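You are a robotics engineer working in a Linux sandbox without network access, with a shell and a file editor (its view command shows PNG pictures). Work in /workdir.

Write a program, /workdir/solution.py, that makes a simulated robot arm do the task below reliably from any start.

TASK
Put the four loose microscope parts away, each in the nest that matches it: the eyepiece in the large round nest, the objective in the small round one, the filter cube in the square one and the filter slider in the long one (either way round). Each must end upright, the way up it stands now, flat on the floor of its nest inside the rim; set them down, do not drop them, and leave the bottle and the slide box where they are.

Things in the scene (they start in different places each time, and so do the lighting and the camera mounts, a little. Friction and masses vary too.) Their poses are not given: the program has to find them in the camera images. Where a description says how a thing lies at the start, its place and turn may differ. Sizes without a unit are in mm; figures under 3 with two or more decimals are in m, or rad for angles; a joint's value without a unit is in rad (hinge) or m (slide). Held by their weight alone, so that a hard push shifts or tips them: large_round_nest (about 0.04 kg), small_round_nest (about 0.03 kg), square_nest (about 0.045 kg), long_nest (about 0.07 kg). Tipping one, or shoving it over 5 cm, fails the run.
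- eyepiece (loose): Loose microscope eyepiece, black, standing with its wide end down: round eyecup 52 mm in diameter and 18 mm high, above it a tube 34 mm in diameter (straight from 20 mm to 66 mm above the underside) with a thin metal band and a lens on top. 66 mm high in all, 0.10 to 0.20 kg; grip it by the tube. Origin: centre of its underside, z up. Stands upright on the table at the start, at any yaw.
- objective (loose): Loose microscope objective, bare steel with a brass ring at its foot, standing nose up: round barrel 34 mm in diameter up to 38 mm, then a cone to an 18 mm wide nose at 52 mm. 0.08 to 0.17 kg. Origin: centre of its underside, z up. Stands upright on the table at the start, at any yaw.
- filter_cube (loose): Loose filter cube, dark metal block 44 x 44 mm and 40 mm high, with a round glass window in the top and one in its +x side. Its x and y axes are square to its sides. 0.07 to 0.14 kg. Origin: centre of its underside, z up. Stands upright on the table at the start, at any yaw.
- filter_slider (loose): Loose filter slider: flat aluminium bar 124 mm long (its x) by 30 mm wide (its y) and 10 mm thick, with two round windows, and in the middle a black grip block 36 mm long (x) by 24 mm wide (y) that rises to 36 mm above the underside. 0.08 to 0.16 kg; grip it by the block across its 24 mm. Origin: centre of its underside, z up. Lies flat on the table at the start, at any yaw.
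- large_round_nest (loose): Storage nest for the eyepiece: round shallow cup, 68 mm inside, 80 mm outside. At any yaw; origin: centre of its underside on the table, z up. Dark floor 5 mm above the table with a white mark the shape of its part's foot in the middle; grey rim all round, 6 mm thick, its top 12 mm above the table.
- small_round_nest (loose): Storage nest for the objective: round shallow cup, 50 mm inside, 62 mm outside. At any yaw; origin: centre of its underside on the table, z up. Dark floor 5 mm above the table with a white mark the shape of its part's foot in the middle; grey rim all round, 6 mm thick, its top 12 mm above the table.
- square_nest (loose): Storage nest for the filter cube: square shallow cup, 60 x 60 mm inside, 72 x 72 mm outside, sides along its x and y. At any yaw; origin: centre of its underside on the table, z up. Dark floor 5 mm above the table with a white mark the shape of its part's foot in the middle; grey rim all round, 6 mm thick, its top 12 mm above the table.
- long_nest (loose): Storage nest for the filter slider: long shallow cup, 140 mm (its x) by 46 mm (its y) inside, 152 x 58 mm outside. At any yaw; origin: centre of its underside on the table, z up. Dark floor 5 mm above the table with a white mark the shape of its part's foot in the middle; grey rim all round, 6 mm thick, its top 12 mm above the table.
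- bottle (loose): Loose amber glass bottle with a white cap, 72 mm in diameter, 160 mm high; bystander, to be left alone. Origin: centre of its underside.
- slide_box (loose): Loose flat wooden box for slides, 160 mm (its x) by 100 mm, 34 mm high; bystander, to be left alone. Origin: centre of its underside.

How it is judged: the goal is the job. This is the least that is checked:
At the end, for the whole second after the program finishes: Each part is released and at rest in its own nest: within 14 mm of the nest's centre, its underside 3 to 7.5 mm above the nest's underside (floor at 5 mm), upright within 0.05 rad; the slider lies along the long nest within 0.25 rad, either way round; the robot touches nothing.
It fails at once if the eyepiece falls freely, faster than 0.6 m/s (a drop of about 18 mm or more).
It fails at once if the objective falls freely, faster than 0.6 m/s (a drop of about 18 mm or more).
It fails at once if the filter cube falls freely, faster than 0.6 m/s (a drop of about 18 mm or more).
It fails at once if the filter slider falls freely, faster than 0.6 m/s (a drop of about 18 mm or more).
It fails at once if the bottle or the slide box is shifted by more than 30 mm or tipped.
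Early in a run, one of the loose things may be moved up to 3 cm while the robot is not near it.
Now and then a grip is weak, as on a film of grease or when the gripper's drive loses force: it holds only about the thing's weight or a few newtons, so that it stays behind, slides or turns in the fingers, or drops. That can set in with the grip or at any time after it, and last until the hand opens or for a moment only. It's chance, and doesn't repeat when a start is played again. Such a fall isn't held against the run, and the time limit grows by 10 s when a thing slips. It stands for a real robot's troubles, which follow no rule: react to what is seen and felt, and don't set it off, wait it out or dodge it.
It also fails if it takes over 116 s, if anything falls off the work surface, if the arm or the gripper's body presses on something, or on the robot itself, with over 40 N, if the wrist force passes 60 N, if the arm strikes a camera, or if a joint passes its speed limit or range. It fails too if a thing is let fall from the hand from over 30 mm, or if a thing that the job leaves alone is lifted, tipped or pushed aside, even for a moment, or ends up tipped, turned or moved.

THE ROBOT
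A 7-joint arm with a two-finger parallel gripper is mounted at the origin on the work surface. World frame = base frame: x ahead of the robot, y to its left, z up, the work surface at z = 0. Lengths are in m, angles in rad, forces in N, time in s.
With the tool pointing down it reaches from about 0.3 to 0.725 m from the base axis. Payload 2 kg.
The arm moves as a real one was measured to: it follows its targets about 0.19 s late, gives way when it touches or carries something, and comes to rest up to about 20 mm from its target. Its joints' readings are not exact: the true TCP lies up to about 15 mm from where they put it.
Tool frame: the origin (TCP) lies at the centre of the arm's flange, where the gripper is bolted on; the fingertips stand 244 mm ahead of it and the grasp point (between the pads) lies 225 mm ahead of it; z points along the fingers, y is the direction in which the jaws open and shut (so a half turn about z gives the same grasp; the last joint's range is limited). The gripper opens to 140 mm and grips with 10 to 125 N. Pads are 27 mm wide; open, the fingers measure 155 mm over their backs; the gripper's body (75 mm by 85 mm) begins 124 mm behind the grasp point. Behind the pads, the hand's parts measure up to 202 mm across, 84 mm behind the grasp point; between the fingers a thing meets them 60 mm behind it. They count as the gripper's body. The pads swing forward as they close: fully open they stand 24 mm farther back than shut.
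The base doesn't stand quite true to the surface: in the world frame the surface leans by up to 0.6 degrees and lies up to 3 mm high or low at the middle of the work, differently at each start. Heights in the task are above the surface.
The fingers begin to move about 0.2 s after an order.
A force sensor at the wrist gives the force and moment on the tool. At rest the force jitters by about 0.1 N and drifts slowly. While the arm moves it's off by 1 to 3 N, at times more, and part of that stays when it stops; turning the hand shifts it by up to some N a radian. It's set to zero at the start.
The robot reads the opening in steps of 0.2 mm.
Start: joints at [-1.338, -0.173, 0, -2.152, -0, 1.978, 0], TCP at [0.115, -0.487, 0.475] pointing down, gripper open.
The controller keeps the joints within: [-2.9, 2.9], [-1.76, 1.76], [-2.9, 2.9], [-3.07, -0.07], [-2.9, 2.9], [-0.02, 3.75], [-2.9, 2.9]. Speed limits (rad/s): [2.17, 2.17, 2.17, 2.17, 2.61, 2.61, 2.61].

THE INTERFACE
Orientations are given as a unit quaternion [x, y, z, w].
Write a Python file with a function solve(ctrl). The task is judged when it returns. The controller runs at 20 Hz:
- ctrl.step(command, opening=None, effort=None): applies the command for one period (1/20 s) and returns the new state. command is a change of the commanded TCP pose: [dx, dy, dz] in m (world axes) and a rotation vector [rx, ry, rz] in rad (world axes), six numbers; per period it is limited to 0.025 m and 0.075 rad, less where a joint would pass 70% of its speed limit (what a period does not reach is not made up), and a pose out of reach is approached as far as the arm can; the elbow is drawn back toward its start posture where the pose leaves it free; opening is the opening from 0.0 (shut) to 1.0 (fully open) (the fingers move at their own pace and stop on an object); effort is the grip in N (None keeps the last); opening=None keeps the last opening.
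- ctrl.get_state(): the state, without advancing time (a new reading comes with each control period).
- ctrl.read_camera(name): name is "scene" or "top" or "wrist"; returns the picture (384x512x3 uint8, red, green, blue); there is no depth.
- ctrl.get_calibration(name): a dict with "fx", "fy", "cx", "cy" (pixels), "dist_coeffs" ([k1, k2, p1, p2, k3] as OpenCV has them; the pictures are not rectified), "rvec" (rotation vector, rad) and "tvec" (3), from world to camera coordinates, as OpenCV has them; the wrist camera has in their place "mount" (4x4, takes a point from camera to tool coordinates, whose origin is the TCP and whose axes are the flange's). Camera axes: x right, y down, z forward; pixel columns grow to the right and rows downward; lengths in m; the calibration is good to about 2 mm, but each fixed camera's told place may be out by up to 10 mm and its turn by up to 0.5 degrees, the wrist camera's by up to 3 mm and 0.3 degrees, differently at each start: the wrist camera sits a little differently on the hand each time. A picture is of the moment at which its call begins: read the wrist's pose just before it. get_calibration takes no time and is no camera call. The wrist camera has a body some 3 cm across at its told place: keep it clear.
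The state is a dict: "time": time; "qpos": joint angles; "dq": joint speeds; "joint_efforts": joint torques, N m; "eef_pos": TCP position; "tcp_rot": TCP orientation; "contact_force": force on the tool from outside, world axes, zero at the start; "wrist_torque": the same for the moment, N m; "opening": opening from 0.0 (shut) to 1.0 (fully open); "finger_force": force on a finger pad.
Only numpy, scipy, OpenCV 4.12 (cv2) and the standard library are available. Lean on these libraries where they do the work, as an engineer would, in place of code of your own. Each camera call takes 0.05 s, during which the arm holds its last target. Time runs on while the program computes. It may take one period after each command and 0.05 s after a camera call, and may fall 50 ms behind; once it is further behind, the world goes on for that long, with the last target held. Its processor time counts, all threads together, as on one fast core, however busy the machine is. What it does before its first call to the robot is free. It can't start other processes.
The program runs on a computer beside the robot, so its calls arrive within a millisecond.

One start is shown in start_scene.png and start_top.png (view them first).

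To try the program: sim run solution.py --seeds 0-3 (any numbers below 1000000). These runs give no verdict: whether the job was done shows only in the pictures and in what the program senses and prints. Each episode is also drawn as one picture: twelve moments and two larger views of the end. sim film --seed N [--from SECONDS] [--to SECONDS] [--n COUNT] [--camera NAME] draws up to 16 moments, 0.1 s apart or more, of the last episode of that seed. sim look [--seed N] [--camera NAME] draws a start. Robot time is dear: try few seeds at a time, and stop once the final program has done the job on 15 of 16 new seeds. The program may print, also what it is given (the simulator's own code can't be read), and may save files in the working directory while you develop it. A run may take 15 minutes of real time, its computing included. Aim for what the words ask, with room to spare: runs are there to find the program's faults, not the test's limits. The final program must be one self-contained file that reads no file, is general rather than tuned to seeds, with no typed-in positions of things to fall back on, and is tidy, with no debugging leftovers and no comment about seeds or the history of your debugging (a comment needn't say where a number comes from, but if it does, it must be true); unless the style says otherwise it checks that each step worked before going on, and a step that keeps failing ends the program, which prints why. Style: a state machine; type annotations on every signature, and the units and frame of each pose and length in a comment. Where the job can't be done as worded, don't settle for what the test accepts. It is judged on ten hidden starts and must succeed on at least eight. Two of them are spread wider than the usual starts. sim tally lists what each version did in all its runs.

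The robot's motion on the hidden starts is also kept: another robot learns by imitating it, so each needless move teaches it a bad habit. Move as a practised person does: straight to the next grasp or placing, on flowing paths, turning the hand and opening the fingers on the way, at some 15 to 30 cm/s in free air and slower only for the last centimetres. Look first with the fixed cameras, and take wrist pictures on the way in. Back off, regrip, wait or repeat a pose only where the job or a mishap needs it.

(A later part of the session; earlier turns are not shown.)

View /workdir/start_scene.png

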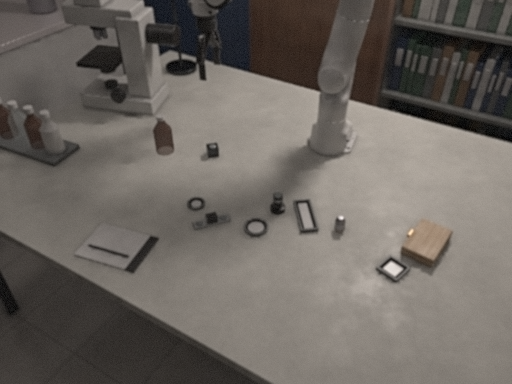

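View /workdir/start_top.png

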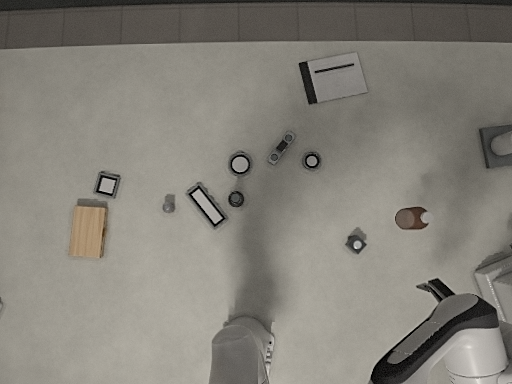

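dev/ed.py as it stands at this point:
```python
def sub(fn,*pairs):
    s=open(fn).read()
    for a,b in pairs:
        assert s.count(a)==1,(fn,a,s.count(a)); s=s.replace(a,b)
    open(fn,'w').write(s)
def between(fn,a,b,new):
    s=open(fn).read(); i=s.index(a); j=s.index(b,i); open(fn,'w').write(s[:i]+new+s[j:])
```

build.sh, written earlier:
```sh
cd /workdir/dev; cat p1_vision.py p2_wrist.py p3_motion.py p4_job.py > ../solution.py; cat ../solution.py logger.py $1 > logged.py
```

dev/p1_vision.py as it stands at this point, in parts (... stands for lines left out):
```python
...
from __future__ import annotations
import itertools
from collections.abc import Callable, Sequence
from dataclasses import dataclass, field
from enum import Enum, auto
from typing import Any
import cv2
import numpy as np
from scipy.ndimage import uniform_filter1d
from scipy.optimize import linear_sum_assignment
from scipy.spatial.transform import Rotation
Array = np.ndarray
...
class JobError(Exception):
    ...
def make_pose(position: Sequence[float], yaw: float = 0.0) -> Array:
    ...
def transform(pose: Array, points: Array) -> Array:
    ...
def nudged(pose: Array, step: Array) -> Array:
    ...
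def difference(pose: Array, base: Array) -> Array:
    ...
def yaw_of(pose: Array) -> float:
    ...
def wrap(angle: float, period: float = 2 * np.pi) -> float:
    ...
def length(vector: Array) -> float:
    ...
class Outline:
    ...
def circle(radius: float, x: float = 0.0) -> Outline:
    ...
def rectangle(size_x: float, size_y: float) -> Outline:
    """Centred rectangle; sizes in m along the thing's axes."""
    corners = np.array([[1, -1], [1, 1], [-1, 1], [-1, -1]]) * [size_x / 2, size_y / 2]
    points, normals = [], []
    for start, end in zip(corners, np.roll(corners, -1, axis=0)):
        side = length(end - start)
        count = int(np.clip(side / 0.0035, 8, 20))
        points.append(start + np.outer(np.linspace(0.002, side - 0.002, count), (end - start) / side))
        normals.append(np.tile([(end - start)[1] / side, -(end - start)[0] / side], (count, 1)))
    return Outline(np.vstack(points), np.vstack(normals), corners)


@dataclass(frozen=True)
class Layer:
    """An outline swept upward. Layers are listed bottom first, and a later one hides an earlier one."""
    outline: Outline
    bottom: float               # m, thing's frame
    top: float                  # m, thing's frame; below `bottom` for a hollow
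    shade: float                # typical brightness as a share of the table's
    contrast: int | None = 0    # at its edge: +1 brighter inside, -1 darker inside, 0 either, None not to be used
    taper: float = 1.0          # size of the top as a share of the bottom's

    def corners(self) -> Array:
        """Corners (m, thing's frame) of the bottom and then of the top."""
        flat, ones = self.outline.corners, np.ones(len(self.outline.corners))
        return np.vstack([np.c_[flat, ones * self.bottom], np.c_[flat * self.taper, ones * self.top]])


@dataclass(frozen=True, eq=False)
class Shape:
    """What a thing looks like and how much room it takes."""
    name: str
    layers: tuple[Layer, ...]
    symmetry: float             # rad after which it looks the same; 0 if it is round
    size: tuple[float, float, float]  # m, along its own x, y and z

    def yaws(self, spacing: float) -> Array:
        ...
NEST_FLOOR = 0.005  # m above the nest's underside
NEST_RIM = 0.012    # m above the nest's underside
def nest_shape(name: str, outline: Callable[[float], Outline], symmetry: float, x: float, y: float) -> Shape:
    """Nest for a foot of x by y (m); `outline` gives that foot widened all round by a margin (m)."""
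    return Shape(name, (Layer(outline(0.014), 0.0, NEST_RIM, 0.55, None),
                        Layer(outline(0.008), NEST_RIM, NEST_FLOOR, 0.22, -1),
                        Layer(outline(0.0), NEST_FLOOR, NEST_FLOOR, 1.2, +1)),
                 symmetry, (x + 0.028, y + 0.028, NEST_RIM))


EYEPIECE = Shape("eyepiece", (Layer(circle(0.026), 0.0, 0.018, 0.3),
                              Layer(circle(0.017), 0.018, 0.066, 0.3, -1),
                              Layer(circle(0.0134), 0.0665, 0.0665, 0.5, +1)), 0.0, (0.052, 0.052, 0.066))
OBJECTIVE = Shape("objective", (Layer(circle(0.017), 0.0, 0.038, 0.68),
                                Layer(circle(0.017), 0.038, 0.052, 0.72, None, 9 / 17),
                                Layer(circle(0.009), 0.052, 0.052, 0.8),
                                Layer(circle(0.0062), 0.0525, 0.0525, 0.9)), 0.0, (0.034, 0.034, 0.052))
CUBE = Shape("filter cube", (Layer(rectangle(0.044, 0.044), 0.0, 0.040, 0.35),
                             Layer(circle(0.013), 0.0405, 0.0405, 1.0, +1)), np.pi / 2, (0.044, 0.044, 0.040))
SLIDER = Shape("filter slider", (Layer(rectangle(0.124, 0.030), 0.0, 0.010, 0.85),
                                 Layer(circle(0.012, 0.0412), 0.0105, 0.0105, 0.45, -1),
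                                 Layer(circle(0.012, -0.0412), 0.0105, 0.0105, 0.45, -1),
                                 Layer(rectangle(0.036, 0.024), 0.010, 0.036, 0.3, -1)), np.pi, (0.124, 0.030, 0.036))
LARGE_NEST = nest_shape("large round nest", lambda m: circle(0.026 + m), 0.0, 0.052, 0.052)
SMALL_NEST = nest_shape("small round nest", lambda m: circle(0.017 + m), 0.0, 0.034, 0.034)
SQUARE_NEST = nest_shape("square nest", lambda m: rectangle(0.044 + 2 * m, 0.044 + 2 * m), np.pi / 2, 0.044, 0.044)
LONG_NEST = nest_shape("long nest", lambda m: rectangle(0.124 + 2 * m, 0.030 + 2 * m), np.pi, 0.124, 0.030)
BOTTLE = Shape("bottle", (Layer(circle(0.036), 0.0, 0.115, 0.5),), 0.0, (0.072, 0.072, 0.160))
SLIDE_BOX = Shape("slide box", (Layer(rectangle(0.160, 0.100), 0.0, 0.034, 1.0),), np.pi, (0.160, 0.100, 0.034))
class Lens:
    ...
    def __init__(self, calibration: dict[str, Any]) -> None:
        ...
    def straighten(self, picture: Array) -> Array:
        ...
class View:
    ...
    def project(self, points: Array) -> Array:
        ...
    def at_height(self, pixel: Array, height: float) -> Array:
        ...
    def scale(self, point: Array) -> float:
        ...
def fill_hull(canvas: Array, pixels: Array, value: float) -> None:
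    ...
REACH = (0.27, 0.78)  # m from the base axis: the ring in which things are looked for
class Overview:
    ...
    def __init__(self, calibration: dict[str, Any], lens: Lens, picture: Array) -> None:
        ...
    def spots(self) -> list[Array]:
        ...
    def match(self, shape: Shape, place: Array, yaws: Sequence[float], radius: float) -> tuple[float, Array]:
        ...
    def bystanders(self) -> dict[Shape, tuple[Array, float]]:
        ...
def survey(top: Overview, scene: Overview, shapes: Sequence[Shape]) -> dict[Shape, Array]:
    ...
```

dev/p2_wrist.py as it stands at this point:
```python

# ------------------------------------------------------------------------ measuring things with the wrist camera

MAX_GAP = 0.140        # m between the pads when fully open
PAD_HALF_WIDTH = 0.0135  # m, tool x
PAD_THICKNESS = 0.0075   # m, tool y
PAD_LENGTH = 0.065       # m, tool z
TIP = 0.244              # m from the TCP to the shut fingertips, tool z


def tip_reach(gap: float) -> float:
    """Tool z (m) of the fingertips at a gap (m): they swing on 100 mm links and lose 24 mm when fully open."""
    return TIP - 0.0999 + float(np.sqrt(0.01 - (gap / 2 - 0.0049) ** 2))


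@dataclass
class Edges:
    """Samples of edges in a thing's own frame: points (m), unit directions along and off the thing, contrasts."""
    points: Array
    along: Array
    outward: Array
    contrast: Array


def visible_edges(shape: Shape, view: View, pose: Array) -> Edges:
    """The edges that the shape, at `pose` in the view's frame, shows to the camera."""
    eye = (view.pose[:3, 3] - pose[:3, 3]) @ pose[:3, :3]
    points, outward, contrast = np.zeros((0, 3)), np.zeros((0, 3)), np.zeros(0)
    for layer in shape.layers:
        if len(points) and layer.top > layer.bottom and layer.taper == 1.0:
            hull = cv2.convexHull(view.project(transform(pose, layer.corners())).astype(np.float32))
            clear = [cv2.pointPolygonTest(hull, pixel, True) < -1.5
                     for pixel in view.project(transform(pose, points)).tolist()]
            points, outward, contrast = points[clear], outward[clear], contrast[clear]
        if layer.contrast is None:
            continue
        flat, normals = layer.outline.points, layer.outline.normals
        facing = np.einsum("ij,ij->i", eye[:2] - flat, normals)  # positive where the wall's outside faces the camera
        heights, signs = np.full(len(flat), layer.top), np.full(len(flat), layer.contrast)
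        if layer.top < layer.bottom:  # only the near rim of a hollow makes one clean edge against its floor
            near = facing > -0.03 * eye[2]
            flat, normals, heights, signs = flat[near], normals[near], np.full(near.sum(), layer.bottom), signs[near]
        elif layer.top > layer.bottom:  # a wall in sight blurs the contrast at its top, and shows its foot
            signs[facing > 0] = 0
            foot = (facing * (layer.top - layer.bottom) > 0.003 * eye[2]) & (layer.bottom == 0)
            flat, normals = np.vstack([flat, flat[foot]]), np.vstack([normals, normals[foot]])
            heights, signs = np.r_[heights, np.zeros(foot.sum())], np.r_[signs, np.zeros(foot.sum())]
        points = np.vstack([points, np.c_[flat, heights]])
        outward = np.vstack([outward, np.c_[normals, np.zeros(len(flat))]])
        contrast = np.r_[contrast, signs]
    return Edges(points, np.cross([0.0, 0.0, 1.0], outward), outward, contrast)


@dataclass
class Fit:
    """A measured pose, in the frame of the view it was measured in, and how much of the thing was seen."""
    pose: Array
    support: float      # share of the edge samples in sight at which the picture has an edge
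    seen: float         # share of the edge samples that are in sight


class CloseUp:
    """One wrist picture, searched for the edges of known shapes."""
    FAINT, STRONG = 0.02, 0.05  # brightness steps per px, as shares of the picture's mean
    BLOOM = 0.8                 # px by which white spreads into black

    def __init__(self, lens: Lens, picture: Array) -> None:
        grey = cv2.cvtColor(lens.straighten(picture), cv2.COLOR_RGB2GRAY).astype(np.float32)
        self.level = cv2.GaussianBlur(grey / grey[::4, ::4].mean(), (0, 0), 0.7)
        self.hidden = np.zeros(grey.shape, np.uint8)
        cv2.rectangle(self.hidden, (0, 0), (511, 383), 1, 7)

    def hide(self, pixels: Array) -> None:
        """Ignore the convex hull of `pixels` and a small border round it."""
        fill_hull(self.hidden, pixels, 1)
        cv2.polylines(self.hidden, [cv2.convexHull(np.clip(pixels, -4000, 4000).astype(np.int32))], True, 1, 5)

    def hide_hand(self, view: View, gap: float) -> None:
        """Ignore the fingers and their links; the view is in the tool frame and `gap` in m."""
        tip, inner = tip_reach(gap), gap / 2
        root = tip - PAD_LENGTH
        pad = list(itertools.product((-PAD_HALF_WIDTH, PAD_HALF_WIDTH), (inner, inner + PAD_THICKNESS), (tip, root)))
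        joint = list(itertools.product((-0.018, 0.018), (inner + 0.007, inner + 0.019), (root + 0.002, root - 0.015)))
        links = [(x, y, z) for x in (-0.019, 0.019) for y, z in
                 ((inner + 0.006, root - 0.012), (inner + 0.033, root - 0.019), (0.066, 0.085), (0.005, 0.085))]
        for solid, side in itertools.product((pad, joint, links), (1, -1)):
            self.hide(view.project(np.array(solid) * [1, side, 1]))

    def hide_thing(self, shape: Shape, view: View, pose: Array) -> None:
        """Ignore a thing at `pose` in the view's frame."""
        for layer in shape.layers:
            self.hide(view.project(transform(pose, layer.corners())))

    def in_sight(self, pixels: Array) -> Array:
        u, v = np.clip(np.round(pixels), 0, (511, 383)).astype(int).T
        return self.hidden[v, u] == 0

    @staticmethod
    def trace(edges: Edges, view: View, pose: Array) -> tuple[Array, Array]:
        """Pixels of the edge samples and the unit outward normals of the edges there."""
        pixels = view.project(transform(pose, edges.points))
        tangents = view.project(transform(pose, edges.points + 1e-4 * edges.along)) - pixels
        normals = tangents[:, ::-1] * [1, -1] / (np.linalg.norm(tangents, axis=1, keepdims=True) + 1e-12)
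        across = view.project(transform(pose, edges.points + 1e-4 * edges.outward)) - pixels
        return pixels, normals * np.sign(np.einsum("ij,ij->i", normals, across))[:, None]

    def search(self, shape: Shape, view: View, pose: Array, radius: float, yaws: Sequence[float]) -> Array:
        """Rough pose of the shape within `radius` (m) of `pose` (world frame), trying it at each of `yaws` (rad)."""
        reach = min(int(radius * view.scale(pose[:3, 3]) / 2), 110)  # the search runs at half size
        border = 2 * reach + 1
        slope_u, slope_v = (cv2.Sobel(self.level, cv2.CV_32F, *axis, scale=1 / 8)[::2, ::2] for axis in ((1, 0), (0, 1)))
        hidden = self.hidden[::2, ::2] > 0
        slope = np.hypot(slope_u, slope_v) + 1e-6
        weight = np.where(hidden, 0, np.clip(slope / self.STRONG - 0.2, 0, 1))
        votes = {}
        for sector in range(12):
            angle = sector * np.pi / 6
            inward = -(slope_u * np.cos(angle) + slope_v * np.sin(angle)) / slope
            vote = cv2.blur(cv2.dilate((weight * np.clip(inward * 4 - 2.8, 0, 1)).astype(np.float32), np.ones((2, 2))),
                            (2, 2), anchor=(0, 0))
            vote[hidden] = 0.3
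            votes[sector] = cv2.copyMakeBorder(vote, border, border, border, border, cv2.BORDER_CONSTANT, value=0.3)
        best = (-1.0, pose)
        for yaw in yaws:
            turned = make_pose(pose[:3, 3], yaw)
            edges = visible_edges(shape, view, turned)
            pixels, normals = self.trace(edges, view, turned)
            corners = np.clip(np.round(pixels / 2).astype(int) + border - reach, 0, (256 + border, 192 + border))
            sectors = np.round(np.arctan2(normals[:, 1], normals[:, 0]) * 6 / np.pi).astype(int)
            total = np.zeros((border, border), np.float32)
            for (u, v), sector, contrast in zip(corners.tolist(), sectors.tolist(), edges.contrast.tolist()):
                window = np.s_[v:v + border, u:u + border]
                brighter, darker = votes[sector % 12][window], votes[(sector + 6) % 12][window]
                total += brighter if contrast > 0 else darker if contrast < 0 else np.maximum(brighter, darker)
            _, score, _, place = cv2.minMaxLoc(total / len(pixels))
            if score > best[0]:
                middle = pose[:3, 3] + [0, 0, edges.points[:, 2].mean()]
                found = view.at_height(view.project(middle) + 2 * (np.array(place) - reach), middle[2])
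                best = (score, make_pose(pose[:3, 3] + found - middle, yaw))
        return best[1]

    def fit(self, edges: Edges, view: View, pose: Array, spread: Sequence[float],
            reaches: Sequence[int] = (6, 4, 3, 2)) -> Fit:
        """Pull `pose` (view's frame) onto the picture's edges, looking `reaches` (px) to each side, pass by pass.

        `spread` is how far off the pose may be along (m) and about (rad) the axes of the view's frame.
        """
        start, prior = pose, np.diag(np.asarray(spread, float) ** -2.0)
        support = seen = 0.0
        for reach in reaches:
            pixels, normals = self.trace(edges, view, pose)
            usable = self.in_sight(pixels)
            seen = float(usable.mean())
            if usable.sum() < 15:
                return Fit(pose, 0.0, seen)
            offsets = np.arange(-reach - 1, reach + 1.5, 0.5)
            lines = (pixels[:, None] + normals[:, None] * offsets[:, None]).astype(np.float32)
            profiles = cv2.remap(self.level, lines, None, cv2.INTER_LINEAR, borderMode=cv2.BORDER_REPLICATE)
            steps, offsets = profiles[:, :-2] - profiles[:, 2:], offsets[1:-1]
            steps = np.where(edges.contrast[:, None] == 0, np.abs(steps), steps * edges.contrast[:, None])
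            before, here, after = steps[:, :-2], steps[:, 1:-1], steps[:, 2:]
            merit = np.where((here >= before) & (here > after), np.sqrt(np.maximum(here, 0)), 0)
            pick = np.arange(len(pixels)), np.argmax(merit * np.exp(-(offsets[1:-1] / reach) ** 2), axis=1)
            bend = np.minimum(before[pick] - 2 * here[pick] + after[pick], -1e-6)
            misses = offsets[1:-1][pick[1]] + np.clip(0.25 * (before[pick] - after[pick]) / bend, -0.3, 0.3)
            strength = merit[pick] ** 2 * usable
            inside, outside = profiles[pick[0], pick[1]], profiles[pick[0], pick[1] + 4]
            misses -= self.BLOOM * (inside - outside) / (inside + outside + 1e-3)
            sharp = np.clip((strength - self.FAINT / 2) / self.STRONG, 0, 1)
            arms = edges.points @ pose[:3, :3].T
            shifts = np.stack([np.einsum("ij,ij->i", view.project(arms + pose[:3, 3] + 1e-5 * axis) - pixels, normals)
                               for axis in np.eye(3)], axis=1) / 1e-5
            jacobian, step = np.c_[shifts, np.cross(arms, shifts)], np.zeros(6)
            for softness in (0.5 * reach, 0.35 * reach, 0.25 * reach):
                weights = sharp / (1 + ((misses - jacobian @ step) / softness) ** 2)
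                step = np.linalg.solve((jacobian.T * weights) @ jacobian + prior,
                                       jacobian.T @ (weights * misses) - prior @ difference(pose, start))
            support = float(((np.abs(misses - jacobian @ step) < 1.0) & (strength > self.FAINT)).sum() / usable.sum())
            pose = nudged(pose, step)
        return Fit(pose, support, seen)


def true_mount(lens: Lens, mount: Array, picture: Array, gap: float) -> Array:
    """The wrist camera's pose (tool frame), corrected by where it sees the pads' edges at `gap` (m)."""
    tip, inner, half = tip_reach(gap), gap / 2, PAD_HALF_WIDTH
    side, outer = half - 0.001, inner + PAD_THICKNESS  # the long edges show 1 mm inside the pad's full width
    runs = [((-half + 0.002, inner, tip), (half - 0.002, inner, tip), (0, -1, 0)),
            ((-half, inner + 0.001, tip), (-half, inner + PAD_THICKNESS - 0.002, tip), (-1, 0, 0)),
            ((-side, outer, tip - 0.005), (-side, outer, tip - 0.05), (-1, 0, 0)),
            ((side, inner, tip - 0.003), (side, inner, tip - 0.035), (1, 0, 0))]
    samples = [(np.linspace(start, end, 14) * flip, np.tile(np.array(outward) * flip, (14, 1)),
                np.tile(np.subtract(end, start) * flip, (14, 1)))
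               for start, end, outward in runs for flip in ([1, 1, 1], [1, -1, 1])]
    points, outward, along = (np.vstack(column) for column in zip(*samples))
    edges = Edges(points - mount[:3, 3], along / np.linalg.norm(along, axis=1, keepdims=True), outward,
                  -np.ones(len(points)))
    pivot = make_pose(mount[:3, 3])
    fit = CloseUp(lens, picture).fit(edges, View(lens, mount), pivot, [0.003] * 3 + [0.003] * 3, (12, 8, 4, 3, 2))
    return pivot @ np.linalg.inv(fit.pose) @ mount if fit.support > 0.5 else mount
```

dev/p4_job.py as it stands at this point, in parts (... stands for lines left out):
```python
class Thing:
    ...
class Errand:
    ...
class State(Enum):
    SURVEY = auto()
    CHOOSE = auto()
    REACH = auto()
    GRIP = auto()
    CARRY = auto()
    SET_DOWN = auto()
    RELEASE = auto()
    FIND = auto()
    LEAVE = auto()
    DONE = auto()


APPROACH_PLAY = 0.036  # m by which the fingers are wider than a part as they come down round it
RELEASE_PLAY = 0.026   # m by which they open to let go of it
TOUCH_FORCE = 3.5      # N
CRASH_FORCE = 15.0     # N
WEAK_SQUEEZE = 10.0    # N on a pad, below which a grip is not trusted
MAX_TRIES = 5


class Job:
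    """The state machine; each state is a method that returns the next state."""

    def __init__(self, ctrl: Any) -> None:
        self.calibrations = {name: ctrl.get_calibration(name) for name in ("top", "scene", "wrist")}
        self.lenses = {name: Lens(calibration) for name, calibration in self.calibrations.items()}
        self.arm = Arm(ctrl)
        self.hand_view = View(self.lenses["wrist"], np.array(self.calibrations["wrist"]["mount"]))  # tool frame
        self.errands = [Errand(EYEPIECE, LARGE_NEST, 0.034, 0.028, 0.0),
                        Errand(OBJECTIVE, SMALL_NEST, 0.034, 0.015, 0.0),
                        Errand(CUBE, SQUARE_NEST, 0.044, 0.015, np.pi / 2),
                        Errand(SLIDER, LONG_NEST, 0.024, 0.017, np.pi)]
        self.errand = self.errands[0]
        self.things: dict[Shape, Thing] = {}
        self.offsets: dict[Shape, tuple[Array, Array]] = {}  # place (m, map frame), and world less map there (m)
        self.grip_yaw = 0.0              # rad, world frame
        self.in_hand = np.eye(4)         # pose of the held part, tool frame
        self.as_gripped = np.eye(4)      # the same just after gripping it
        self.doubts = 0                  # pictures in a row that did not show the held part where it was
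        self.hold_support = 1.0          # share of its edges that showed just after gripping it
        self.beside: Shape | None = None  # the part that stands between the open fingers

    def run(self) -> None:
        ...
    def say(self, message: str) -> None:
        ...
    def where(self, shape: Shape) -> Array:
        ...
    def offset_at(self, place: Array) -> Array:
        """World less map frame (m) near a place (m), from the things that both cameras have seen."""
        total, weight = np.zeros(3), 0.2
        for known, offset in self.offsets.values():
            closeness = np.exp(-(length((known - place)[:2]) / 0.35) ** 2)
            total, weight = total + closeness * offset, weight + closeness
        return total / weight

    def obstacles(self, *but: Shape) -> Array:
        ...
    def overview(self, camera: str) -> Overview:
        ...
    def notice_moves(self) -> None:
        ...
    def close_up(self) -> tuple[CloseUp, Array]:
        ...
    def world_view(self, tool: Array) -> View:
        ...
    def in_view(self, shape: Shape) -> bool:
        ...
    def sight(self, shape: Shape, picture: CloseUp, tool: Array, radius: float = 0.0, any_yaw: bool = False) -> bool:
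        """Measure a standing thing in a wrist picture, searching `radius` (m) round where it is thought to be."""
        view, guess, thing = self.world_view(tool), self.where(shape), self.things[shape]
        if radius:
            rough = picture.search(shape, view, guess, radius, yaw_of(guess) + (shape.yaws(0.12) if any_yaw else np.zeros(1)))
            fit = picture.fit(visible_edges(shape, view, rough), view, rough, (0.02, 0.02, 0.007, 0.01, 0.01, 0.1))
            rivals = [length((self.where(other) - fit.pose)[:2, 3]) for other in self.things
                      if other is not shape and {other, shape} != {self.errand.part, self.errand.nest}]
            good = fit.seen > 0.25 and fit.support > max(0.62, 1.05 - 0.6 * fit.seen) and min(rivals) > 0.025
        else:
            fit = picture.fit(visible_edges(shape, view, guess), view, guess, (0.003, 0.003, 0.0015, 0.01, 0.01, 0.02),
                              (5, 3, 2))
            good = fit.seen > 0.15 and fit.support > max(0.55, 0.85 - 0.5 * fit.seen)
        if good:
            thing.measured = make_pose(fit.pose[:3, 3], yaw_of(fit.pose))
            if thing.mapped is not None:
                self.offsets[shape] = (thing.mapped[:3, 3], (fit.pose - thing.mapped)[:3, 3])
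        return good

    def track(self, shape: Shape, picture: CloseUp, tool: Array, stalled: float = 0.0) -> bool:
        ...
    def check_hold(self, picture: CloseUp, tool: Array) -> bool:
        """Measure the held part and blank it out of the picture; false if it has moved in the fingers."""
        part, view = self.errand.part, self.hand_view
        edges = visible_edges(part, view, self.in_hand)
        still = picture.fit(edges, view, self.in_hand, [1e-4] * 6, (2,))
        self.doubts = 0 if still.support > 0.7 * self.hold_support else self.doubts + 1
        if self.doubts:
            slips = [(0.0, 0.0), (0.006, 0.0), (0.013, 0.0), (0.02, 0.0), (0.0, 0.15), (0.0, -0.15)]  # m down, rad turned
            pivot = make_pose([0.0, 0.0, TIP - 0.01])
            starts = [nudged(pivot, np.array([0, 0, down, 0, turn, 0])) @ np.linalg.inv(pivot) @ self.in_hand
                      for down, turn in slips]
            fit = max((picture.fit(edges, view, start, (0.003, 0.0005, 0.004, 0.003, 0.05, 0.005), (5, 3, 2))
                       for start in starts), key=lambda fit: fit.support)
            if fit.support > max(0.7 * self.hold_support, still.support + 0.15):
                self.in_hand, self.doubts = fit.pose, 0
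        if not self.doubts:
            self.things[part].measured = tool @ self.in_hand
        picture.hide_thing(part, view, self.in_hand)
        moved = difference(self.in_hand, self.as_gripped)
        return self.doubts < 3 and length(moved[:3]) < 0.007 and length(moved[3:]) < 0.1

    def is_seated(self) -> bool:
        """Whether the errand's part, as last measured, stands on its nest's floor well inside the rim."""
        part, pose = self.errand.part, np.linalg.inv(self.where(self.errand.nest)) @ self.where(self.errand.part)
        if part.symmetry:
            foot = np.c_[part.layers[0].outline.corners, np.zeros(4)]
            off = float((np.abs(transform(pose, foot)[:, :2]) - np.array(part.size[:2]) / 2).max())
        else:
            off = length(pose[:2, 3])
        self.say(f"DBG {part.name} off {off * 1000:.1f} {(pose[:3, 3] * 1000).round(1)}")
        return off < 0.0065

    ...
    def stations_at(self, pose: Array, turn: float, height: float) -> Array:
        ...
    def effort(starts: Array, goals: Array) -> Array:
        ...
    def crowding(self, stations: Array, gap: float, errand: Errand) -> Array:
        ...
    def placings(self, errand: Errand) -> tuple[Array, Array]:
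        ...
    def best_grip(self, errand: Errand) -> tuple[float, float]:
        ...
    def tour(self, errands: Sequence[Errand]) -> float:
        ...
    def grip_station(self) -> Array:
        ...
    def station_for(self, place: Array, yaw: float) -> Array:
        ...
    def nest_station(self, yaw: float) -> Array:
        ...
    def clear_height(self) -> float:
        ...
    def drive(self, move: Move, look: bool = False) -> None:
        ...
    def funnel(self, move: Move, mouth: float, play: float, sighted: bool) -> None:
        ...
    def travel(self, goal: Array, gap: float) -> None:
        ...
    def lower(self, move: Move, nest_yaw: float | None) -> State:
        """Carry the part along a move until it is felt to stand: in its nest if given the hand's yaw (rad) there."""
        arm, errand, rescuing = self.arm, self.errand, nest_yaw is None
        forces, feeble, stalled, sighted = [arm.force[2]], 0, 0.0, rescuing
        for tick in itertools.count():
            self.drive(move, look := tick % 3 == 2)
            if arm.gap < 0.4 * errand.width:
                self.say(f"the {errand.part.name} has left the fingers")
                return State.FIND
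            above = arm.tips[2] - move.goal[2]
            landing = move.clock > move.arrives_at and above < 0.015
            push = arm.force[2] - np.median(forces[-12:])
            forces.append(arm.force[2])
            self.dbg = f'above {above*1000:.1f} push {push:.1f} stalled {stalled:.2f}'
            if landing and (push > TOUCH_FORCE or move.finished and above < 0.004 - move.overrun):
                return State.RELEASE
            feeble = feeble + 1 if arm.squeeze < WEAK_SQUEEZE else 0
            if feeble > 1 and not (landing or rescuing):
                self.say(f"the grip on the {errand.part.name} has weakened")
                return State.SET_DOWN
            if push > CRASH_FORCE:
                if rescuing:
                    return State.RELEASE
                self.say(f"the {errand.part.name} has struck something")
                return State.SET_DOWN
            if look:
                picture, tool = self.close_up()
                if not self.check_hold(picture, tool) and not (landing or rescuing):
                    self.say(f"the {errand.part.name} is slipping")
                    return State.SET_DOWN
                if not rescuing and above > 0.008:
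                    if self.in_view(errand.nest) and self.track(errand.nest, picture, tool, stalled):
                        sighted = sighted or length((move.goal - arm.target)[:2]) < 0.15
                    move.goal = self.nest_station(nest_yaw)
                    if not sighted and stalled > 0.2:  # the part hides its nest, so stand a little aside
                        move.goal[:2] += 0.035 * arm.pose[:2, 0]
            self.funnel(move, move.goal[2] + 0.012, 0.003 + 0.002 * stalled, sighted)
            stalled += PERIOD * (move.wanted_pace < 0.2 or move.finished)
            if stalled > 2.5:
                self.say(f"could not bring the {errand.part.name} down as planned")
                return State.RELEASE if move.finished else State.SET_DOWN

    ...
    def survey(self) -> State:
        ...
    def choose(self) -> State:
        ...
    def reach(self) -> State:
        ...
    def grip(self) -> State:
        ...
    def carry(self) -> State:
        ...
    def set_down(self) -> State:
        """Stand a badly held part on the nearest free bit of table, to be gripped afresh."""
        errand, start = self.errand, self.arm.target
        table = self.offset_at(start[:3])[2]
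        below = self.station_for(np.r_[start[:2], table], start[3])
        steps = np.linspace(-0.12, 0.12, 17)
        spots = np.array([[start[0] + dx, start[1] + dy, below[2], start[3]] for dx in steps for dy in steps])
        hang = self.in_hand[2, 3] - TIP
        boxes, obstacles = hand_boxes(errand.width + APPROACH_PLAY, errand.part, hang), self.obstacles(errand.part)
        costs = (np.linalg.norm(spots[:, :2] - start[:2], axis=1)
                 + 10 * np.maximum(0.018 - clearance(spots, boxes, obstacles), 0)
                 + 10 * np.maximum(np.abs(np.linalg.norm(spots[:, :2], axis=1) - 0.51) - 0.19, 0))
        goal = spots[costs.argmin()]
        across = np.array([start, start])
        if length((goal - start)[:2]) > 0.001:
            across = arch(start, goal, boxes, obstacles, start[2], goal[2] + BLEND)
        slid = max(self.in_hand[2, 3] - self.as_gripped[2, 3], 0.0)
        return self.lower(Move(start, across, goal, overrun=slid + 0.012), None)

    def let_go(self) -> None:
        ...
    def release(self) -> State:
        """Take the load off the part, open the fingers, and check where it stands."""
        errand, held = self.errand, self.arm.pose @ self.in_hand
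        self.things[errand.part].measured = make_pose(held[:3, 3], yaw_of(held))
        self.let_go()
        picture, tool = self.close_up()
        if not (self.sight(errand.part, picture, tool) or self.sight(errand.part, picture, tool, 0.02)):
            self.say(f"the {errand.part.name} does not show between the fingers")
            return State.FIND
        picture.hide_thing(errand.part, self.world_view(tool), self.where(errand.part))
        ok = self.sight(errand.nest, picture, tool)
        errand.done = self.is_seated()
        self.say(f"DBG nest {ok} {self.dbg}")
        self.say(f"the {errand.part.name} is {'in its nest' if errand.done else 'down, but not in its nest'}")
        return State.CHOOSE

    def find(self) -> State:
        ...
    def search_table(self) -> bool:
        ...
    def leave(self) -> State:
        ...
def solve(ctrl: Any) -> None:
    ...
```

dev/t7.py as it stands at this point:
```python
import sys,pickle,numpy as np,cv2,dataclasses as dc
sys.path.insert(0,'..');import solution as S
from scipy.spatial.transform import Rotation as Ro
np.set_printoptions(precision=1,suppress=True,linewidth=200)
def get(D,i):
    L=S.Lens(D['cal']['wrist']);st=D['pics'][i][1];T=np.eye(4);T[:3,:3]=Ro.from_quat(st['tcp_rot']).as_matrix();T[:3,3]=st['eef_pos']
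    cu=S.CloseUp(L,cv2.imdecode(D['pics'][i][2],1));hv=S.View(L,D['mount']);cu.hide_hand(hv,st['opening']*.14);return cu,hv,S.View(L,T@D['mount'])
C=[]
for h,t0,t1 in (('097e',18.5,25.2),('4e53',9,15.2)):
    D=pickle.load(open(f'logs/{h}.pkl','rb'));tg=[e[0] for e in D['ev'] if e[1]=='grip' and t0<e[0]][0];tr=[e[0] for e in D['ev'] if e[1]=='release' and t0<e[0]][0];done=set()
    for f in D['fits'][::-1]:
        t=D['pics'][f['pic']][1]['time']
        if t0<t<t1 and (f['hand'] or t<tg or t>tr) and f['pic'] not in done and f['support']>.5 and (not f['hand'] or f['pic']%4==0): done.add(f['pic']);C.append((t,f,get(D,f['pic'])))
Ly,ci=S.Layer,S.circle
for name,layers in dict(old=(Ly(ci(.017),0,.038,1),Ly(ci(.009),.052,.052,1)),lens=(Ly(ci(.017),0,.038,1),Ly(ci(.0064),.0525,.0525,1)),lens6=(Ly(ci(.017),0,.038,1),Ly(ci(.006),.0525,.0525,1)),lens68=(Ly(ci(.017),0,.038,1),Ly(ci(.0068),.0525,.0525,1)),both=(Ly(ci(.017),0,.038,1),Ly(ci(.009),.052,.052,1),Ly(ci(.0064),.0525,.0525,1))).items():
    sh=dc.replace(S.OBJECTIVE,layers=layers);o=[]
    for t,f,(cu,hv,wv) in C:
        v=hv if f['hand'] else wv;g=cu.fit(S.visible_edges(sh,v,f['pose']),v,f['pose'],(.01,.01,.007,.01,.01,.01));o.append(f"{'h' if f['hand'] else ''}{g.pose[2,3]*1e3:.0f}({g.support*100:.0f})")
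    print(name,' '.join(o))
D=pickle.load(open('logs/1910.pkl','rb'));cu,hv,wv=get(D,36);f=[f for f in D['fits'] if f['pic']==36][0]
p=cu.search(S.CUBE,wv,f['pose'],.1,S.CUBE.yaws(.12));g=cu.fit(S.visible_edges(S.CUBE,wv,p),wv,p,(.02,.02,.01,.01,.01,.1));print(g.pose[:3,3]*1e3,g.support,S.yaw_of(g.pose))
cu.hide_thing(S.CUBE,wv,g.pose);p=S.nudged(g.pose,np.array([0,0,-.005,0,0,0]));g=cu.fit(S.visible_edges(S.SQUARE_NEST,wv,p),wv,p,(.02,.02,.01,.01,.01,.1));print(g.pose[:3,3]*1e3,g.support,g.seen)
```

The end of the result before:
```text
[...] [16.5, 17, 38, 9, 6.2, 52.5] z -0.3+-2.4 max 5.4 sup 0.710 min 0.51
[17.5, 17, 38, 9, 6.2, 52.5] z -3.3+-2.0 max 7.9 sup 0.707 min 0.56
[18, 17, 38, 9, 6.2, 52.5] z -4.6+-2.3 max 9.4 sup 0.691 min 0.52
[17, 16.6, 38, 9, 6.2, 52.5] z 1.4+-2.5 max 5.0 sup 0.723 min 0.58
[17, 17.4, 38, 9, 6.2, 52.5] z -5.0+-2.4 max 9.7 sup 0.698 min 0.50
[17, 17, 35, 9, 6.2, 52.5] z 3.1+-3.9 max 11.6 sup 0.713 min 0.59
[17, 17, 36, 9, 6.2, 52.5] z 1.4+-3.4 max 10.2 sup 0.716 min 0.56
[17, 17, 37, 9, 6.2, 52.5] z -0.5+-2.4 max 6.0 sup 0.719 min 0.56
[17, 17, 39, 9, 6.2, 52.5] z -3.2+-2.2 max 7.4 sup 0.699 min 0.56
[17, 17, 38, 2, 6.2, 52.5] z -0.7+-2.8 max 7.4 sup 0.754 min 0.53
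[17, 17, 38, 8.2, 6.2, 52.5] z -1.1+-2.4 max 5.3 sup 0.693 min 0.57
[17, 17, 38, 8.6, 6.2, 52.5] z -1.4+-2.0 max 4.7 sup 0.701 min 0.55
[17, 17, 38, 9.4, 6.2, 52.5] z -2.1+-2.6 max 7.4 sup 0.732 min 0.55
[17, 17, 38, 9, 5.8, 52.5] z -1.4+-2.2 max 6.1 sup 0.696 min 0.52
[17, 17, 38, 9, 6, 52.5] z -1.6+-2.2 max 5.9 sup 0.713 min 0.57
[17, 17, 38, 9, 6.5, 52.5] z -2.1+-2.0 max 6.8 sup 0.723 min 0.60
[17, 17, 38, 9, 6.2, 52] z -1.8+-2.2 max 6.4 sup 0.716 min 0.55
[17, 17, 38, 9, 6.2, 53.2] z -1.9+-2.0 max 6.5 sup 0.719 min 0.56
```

```bash
cd /workdir/dev; python3 - <<'E'
from ed import *
sub('p1_vision.py',("Layer(circle(0.017), 0.0, 0.038, 0.68)","Layer(circle(0.0168), 0.0, 0.038, 0.68)"),("Layer(circle(0.017), 0.038, 0.052, 0.72, None, 9 / 17)","Layer(circle(0.0168), 0.038, 0.052, 0.72, None, 0.53)"),("circle(0.0062)","circle(0.0063)"),
("Layer(outline(0.0), NEST_FLOOR, NEST_FLOOR, 1.2, +1)),","Layer(outline(0.0004), NEST_FLOOR, NEST_FLOOR, 1.2, +1)),  # the mark shows a little wide"))
between('p2_wrist.py',"        if layer.top < layer.bottom:","        elif layer.top > layer.bottom",'''        if layer.top < layer.bottom:  # a hollow's wall makes one clean edge only where little of it is in sight
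            clean = facing > -0.13 * eye[2]
            heights = np.where(facing > 0, layer.bottom, (layer.bottom + layer.top) / 2)
            flat, normals, heights, signs = flat[clean], normals[clean], heights[clean], signs[clean]
''')
sub('p2_wrist.py',("    seen: float         # share of the edge samples that are in sight\n","    seen: float         # share of the edge samples that are in sight\n    pinning: float      # how many supported samples hold it in the picture direction that is held least\n"),
("support = seen = 0.0","support = seen = pinning = 0.0"),("return Fit(pose, 0.0, seen)","return Fit(pose, 0.0, seen, 0.0)"),("return Fit(pose, support, seen)","return Fit(pose, support, seen, pinning)"),
("            support = float(((np.abs(misses - jacobian @ step) < 1.0) & (strength > self.FAINT)).sum() / usable.sum())\n","""            agreed = (np.abs(misses - jacobian @ step) < 1.0) & (strength > self.FAINT)
            support = float(agreed.sum() / usable.sum())
            pinning = float(np.linalg.eigvalsh(normals[agreed].T @ normals[agreed])[0])
"""))
between('p4_job.py',"            slips = [","            pivot =","""            slips = [(down, 0.0) for down in (-0.012, -0.006, 0.0, 0.006, 0.013, 0.02)] + [(0.0, 0.15), (0.0, -0.15)]
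""")
between('p4_job.py',"        moved = difference(self.in_hand","    def is_seated",'''        ends = np.array([[0, 0, 0], [0, 0, part.size[2]]])
        shifts = view.project(transform(self.in_hand, ends)) - view.project(transform(self.as_gripped, ends))  # px
        turn = length(difference(self.in_hand, self.as_gripped)[3:])
        return self.doubts < 3 and np.abs(shifts).max() < 5.0 and turn < 0.1

''')
sub('p4_job.py',("        if good:\n","        good = good and fit.pinning > 3.5\n        if good:\n"),
("WEAK_SQUEEZE = 10.0 ","WEAK_SQUEEZE = 20.0 "),("SMALL_NEST, 0.034, 0.015","SMALL_NEST, 0.034, 0.018"),("0.044, 0.015,","0.044, 0.016,"),
("""        self.things[errand.part].measured = make_pose(held[:3, 3], yaw_of(held))
""","""        held[2, 3] = max(held[2, 3], self.surface)  # a weak grip may have slid down over it
        self.things[errand.part].measured = make_pose(held[:3, 3], yaw_of(held))
"""),
("        self.doubts = 0                  #","        self.surface = 0.0               # m, world frame: height of what the part is being lowered onto\n        self.doubts = 0                  #"),
("            landing = move.clock","            self.surface = (tool_pose(move.goal) @ self.in_hand)[2, 3] if not rescuing else self.surface\n            landing = move.clock"),
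("""        table = self.offset_at(start[:3])[2]
        below = self.station_for(np.r_[start[:2], table], start[3])
""","""        self.surface = self.offset_at(start[:3])[2]
        below = self.station_for(np.r_[start[:2], self.surface], start[3])
"""),
("                return State.RELEASE if move.finished else State.SET_DOWN\n","""                if rescuing and not move.finished:
                    raise JobError(f"the {errand.part.name} can be set down nowhere")
                return State.RELEASE if move.finished else State.SET_DOWN
"""))
sub('p4_job.py',("            self.surface = (tool_pose(move.goal) @ self.in_hand)[2, 3] if not rescuing else self.surface\n",""),
("                    move.goal = self.nest_station(nest_yaw)\n","                    move.goal, self.surface = self.nest_station(nest_yaw), self.where(errand.nest)[2, 3] + NEST_FLOOR\n"),
("total, weight = np.zeros(3), 0.2","total, weight = np.zeros(3), np.array([0.2, 0.2, 0.01])"))
E
sh build.sh; cat > t10.py <<'E'
exec(open('t7.py').read().split('C=[]')[0])
rng=np.random.default_rng(0);shapes=[S.EYEPIECE,S.OBJECTIVE,S.CUBE,S.SLIDER,S.LARGE_NEST,S.SMALL_NEST,S.SQUARE_NEST,S.LONG_NEST];res={s:[] for s in shapes}
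for h in ['6711','0a6f','4bf7','4e53']:
    D=pickle.load(open(f'logs/{h}.pkl','rb'));ov={}
    for n,st,p in D['pics'][:3]:
        if n!='wrist': ov[n]=S.Overview(D['cal'][n],S.Lens(D['cal'][n]),cv2.imdecode(p,1))
    r=S.survey(ov['top'],ov['scene'],shapes)
    for i,(n,st,p) in enumerate(D['pics']):
        if n!='wrist' or st['finger_force']>1 or st['opening']>.9: continue
        cu,hv,wv=get(D,i)
        for s in shapes:
            g=S.make_pose(wv.at_height(rng.uniform([60,60],[450,260]),0),rng.uniform(0,3));p=cu.search(s,wv,g,.06,[S.yaw_of(g)]);f=cu.fit(S.visible_edges(s,wv,p),wv,p,(.02,.02,.007,.01,.01,.1))
            d={k.name:np.linalg.norm((v-f.pose)[:2,3]) for k,v in r.items()};k=min(d,key=d.get)
            if d[s.name]>.04 and f.seen>.25 and f.pinning>3.5: res[s].append((round(f.support,2),round(f.seen,2),k,round(d[k]*1e3)))
for s in shapes: print(s.name,len(res[s]),sorted(res[s])[::-1][:7])
E
python3 t10.py
```

```text
eyepiece 52 [(0.83, 1.0, 'large round nest', 16), (0.54, 0.38, 'small round nest', 41), (0.49, 0.51, 'small round nest', 14), (0.47, 0.38, 'long nest', 138), (0.45, 1.0, 'small round nest', 19), (0.44, 1.0, 'small round nest', 14), (0.44, 1.0, 'small round nest', 11)]
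objective 63 [(0.86, 1.0, 'small round nest', 12), (0.55, 1.0, 'small round nest', 15), (0.54, 1.0, 'small round nest', 14), (0.46, 1.0, 'filter slider', 42), (0.46, 0.66, 'small round nest', 23), (0.45, 1.0, 'filter slider', 68), (0.44, 0.52, 'long nest', 53)]
filter cube 41 [(0.53, 1.0, 'eyepiece', 8), (0.52, 1.0, 'square nest', 17), (0.51, 0.6, 'long nest', 52), (0.49, 1.0, 'eyepiece', 15), (0.39, 0.97, 'small round nest', 15), (0.37, 1.0, 'small round nest', 7), (0.36, 0.86, 'eyepiece', 18)]
filter slider 44 [(0.53, 0.71, 'long nest', 16), (0.49, 0.42, 'filter slider', 71), (0.38, 0.66, 'long nest', 55), (0.36, 0.52, 'small round nest', 29), (0.34, 1.0, 'filter slider', 61), (0.34, 0.93, 'filter slider', 62), (0.32, 1.0, 'long nest', 55)]
large round nest 41 [(0.38, 0.89, 'small round nest', 5), (0.36, 1.0, 'filter cube', 8), (0.34, 1.0, 'small round nest', 16), (0.34, 0.86, 'small round nest', 7), (0.34, 0.8, 'small round nest', 46), (0.33, 1.0, 'small round nest', 25), (0.31, 1.0, 'eyepiece', 5)]
small round nest 42 [(0.79, 1.0, 'eyepiece', 33), (0.77, 1.0, 'eyepiece', 44), (0.7, 1.0, 'eyepiece', 34), (0.62, 1.0, 'square nest', 43), (0.61, 1.0, 'filter cube', 26), (0.6, 1.0, 'square nest', 30), (0.59, 1.0, 'square nest', 34)]
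square nest 39 [(0.67, 1.0, 'long nest', 34), (0.58, 1.0, 'long nest', 35), (0.46, 0.43, 'long nest', 31), (0.41, 1.0, 'filter cube', 94), (0.4, 1.0, 'filter slider', 26), (0.36, 0.94, 'large round nest', 10), (0.34, 0.35, 'long nest', 85)]
long nest 21 [(0.31, 0.72, 'long nest', 71), (0.3, 0.61, 'long nest', 59), (0.25, 0.63, 'small round nest', 36), (0.25, 0.57, 'eyepiece', 59), (0.24, 0.55, 'objective', 65), (0.23, 0.48, 'filter slider', 35), (0.22, 1.0, 'filter cube', 40)]
```

```bash
cd /workdir/dev; python3 - <<'E'
from ed import *
sub('p1_vision.py',("    size: tuple[float, float, float]  # m, along its own x, y and z\n","    size: tuple[float, float, float]  # m, along its own x, y and z\n    proof: float = 0.56         # share of its edges that a wrist picture must show to tell it from other things\n"),
("(x + 0.028, y + 0.028, NEST_RIM))","(x + 0.028, y + 0.028, NEST_RIM), proof=0.82)"))
sub('p4_job.py',("max(0.62, 1.05 - 0.6 * fit.seen)","max(shape.proof, 1.05 - 0.6 * fit.seen)"))
E
sh build.sh; cat > run.sh <<'E'
cd /workdir; sim run ${2:-dev/logged.py} --seeds $1 | grep -v -E "is in its nest|drawn|printed:" | sed -e 's/  peaks.*: {/  {/' 
E
sh run.sh 7-12
```

```text
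seed 7: ran (32.93 s, 0.48 s of it while the program computed)
  {'wrist_N': 12.12, 'joint_speed': 0.5}
      5.0 s  the long nest has been moved
     10.5 s  DBG filter slider off 0.8 [0.4 0.8 5.7]
     10.5 s  DBG nest True above 0.7 push 4.8 stalled 0.30
     12.5 s  the bottle has been moved
     16.3 s  DBG filter cube off 2.6 [ 0.5 -2.5  2.7]
     16.3 s  DBG nest True above -2.5 push 5.7 stalled 0.00
     19.0 s  the bottle has been moved
     23.2 s  the objective does not show between the fingers
     24.2 s  DBG objective off 3.9 [ 3.8 -0.8 -7.3]
     30.7 s  DBG eyepiece off 1.1 [ 1.  -0.4  0.6]
     30.7 s  DBG nest True above -4.2 push 4.9 stalled 0.00
     31.6 s  all four parts are in their nests
    log 5381
seed 8: ran (35.38 s, 0.47 s of it while the program computed)
  {'wrist_N': 8.99, 'joint_speed': 0.55}
      7.5 s  DBG objective off 1.2 [1.2 0.3 6.2]
      7.5 s  DBG nest True above -2.8 push 7.2 stalled 0.00
     10.1 s  the large round nest has been moved
     10.8 s  the grip on the eyepiece has weakened
     12.2 s  DBG eyepiece off 576.3 [229.1 528.8  -2.6]
     12.2 s  DBG nest False above -4.4 push 6.5 stalled 0.00
     12.2 s  the eyepiece is down, but not in its nest
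     17.9 s  the filter cube does not show between the fingers
     19.0 s  DBG filter cube off 1.8 [-1.2  1.4  0.8]
     25.9 s  DBG filter slider off 1.2 [-1.  -0.9  2.9]
     25.9 s  DBG nest True above -2.7 push 5.9 stalled 0.00
     33.1 s  DBG eyepiece off 0.9 [ 0.6 -0.7  0.9]
     33.1 s  DBG nest True above -5.3 push 6.2 stalled 0.00
     34.0 s  all four parts are in their nests
    log 53b4
seed 9: ran (32.28 s, 0.48 s of it while the program computed)
  {'wrist_N': 8.54, 'joint_speed': 0.53}
      7.6 s  DBG objective off 1.7 [ 0.3 -1.7  0.1]
      7.6 s  DBG nest True above -2.8 push 3.7 stalled 0.00
     11.1 s  the grip on the eyepiece has weakened
     12.4 s  DBG eyepiece off 380.5 [ 125.4 -359.3   -0. ]
     12.4 s  DBG nest False above -1.8 push 5.0 stalled 0.00
     12.4 s  the eyepiece is down, but not in its nest
     16.7 s  DBG eyepiece off 1.1 [1.1 0.1 2.8]
     16.7 s  DBG nest True above -2.2 push 17.5 stalled 0.00
     23.3 s  DBG filter cube off 1.3 [ 1.1 -0.9  2.6]
     23.3 s  DBG nest True above -2.8 push 16.4 stalled 0.00
     30.1 s  DBG filter slider off 0.9 [ 0.9 -0.   2. ]
     30.1 s  DBG nest True above -1.5 push 5.8 stalled 0.00
     30.9 s  all four parts are in their nests
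    log 1763
seed 10: ran (27.53 s, 0.43 s of it while the program computed)
  {'wrist_N': 11.12, 'joint_speed': 0.5}
      6.4 s  DBG filter cube off 2.7 [ 0.2 -2.5  2.8]
      6.4 s  DBG nest True above -2.7 push 8.2 stalled 0.05
     12.3 s  DBG filter slider off 2.0 [-2.  -0.3  2.3]
     12.3 s  DBG nest True above -1.6 push 29.2 stalled 0.00
     19.6 s  DBG eyepiece off 3.6 [ 3.5 -1.1  0.9]
     19.6 s  DBG nest True above -4.3 push 10.0 stalled 0.00
     25.3 s  DBG objective off 2.1 [ 1.7 -1.3  4.1]
     25.3 s  DBG nest True above -3.6 push 4.0 stalled 0.00
     26.2 s  all four parts are in their nests
    log a4ec
seed 11: ran (31.12 s, 0.42 s of it while the program computed)
  {'wrist_N': 7.53, 'joint_speed': 0.46}
      8.6 s  DBG eyepiece off 1.9 [1.3 1.3 6.8]
      8.6 s  DBG nest True above 2.1 push 7.9 stalled 0.00
     14.8 s  DBG objective off 2.0 [ 1.2  1.6 -1.4]
     14.8 s  DBG nest True above -3.2 push 4.5 stalled 0.00
     21.8 s  DBG filter cube off 1.5 [ 0.2 -1.5  1.5]
     21.8 s  DBG nest True above -3.7 push 10.2 stalled 0.15
     29.0 s  DBG filter slider off 1.4 [-1.4 -0.2  3.1]
     29.0 s  DBG nest True above -3.5 push 11.5 stalled 0.05
     29.8 s  all four parts are in their nests
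    log ac5f
seed 12: ran (32.87 s, 0.47 s of it while the program computed)
  {'wrist_N': 7.58, 'joint_speed': 0.46}
      3.3 s  the small round nest has been moved
      7.6 s  DBG filter cube off 0.9 [-0.5 -0.2  3.8]
      7.6 s  DBG nest True above -3.3 push 4.7 stalled 0.05
     15.5 s  DBG objective off 2.0 [-0.7  1.9 12.8]
     15.5 s  DBG nest True above -0.7 push 4.2 stalled 0.00
     23.1 s  DBG eyepiece off 1.8 [-1.3  1.2 -1.7]
     23.1 s  DBG nest True above -7.6 push 8.4 stalled 0.05
     30.7 s  DBG filter slider off 3.3 [ 1.2 -2.8  3.7]
     30.7 s  DBG nest True above -1.9 push 7.9 stalled 0.00
     31.5 s  all four parts are in their nests
    log d396
6 run
```

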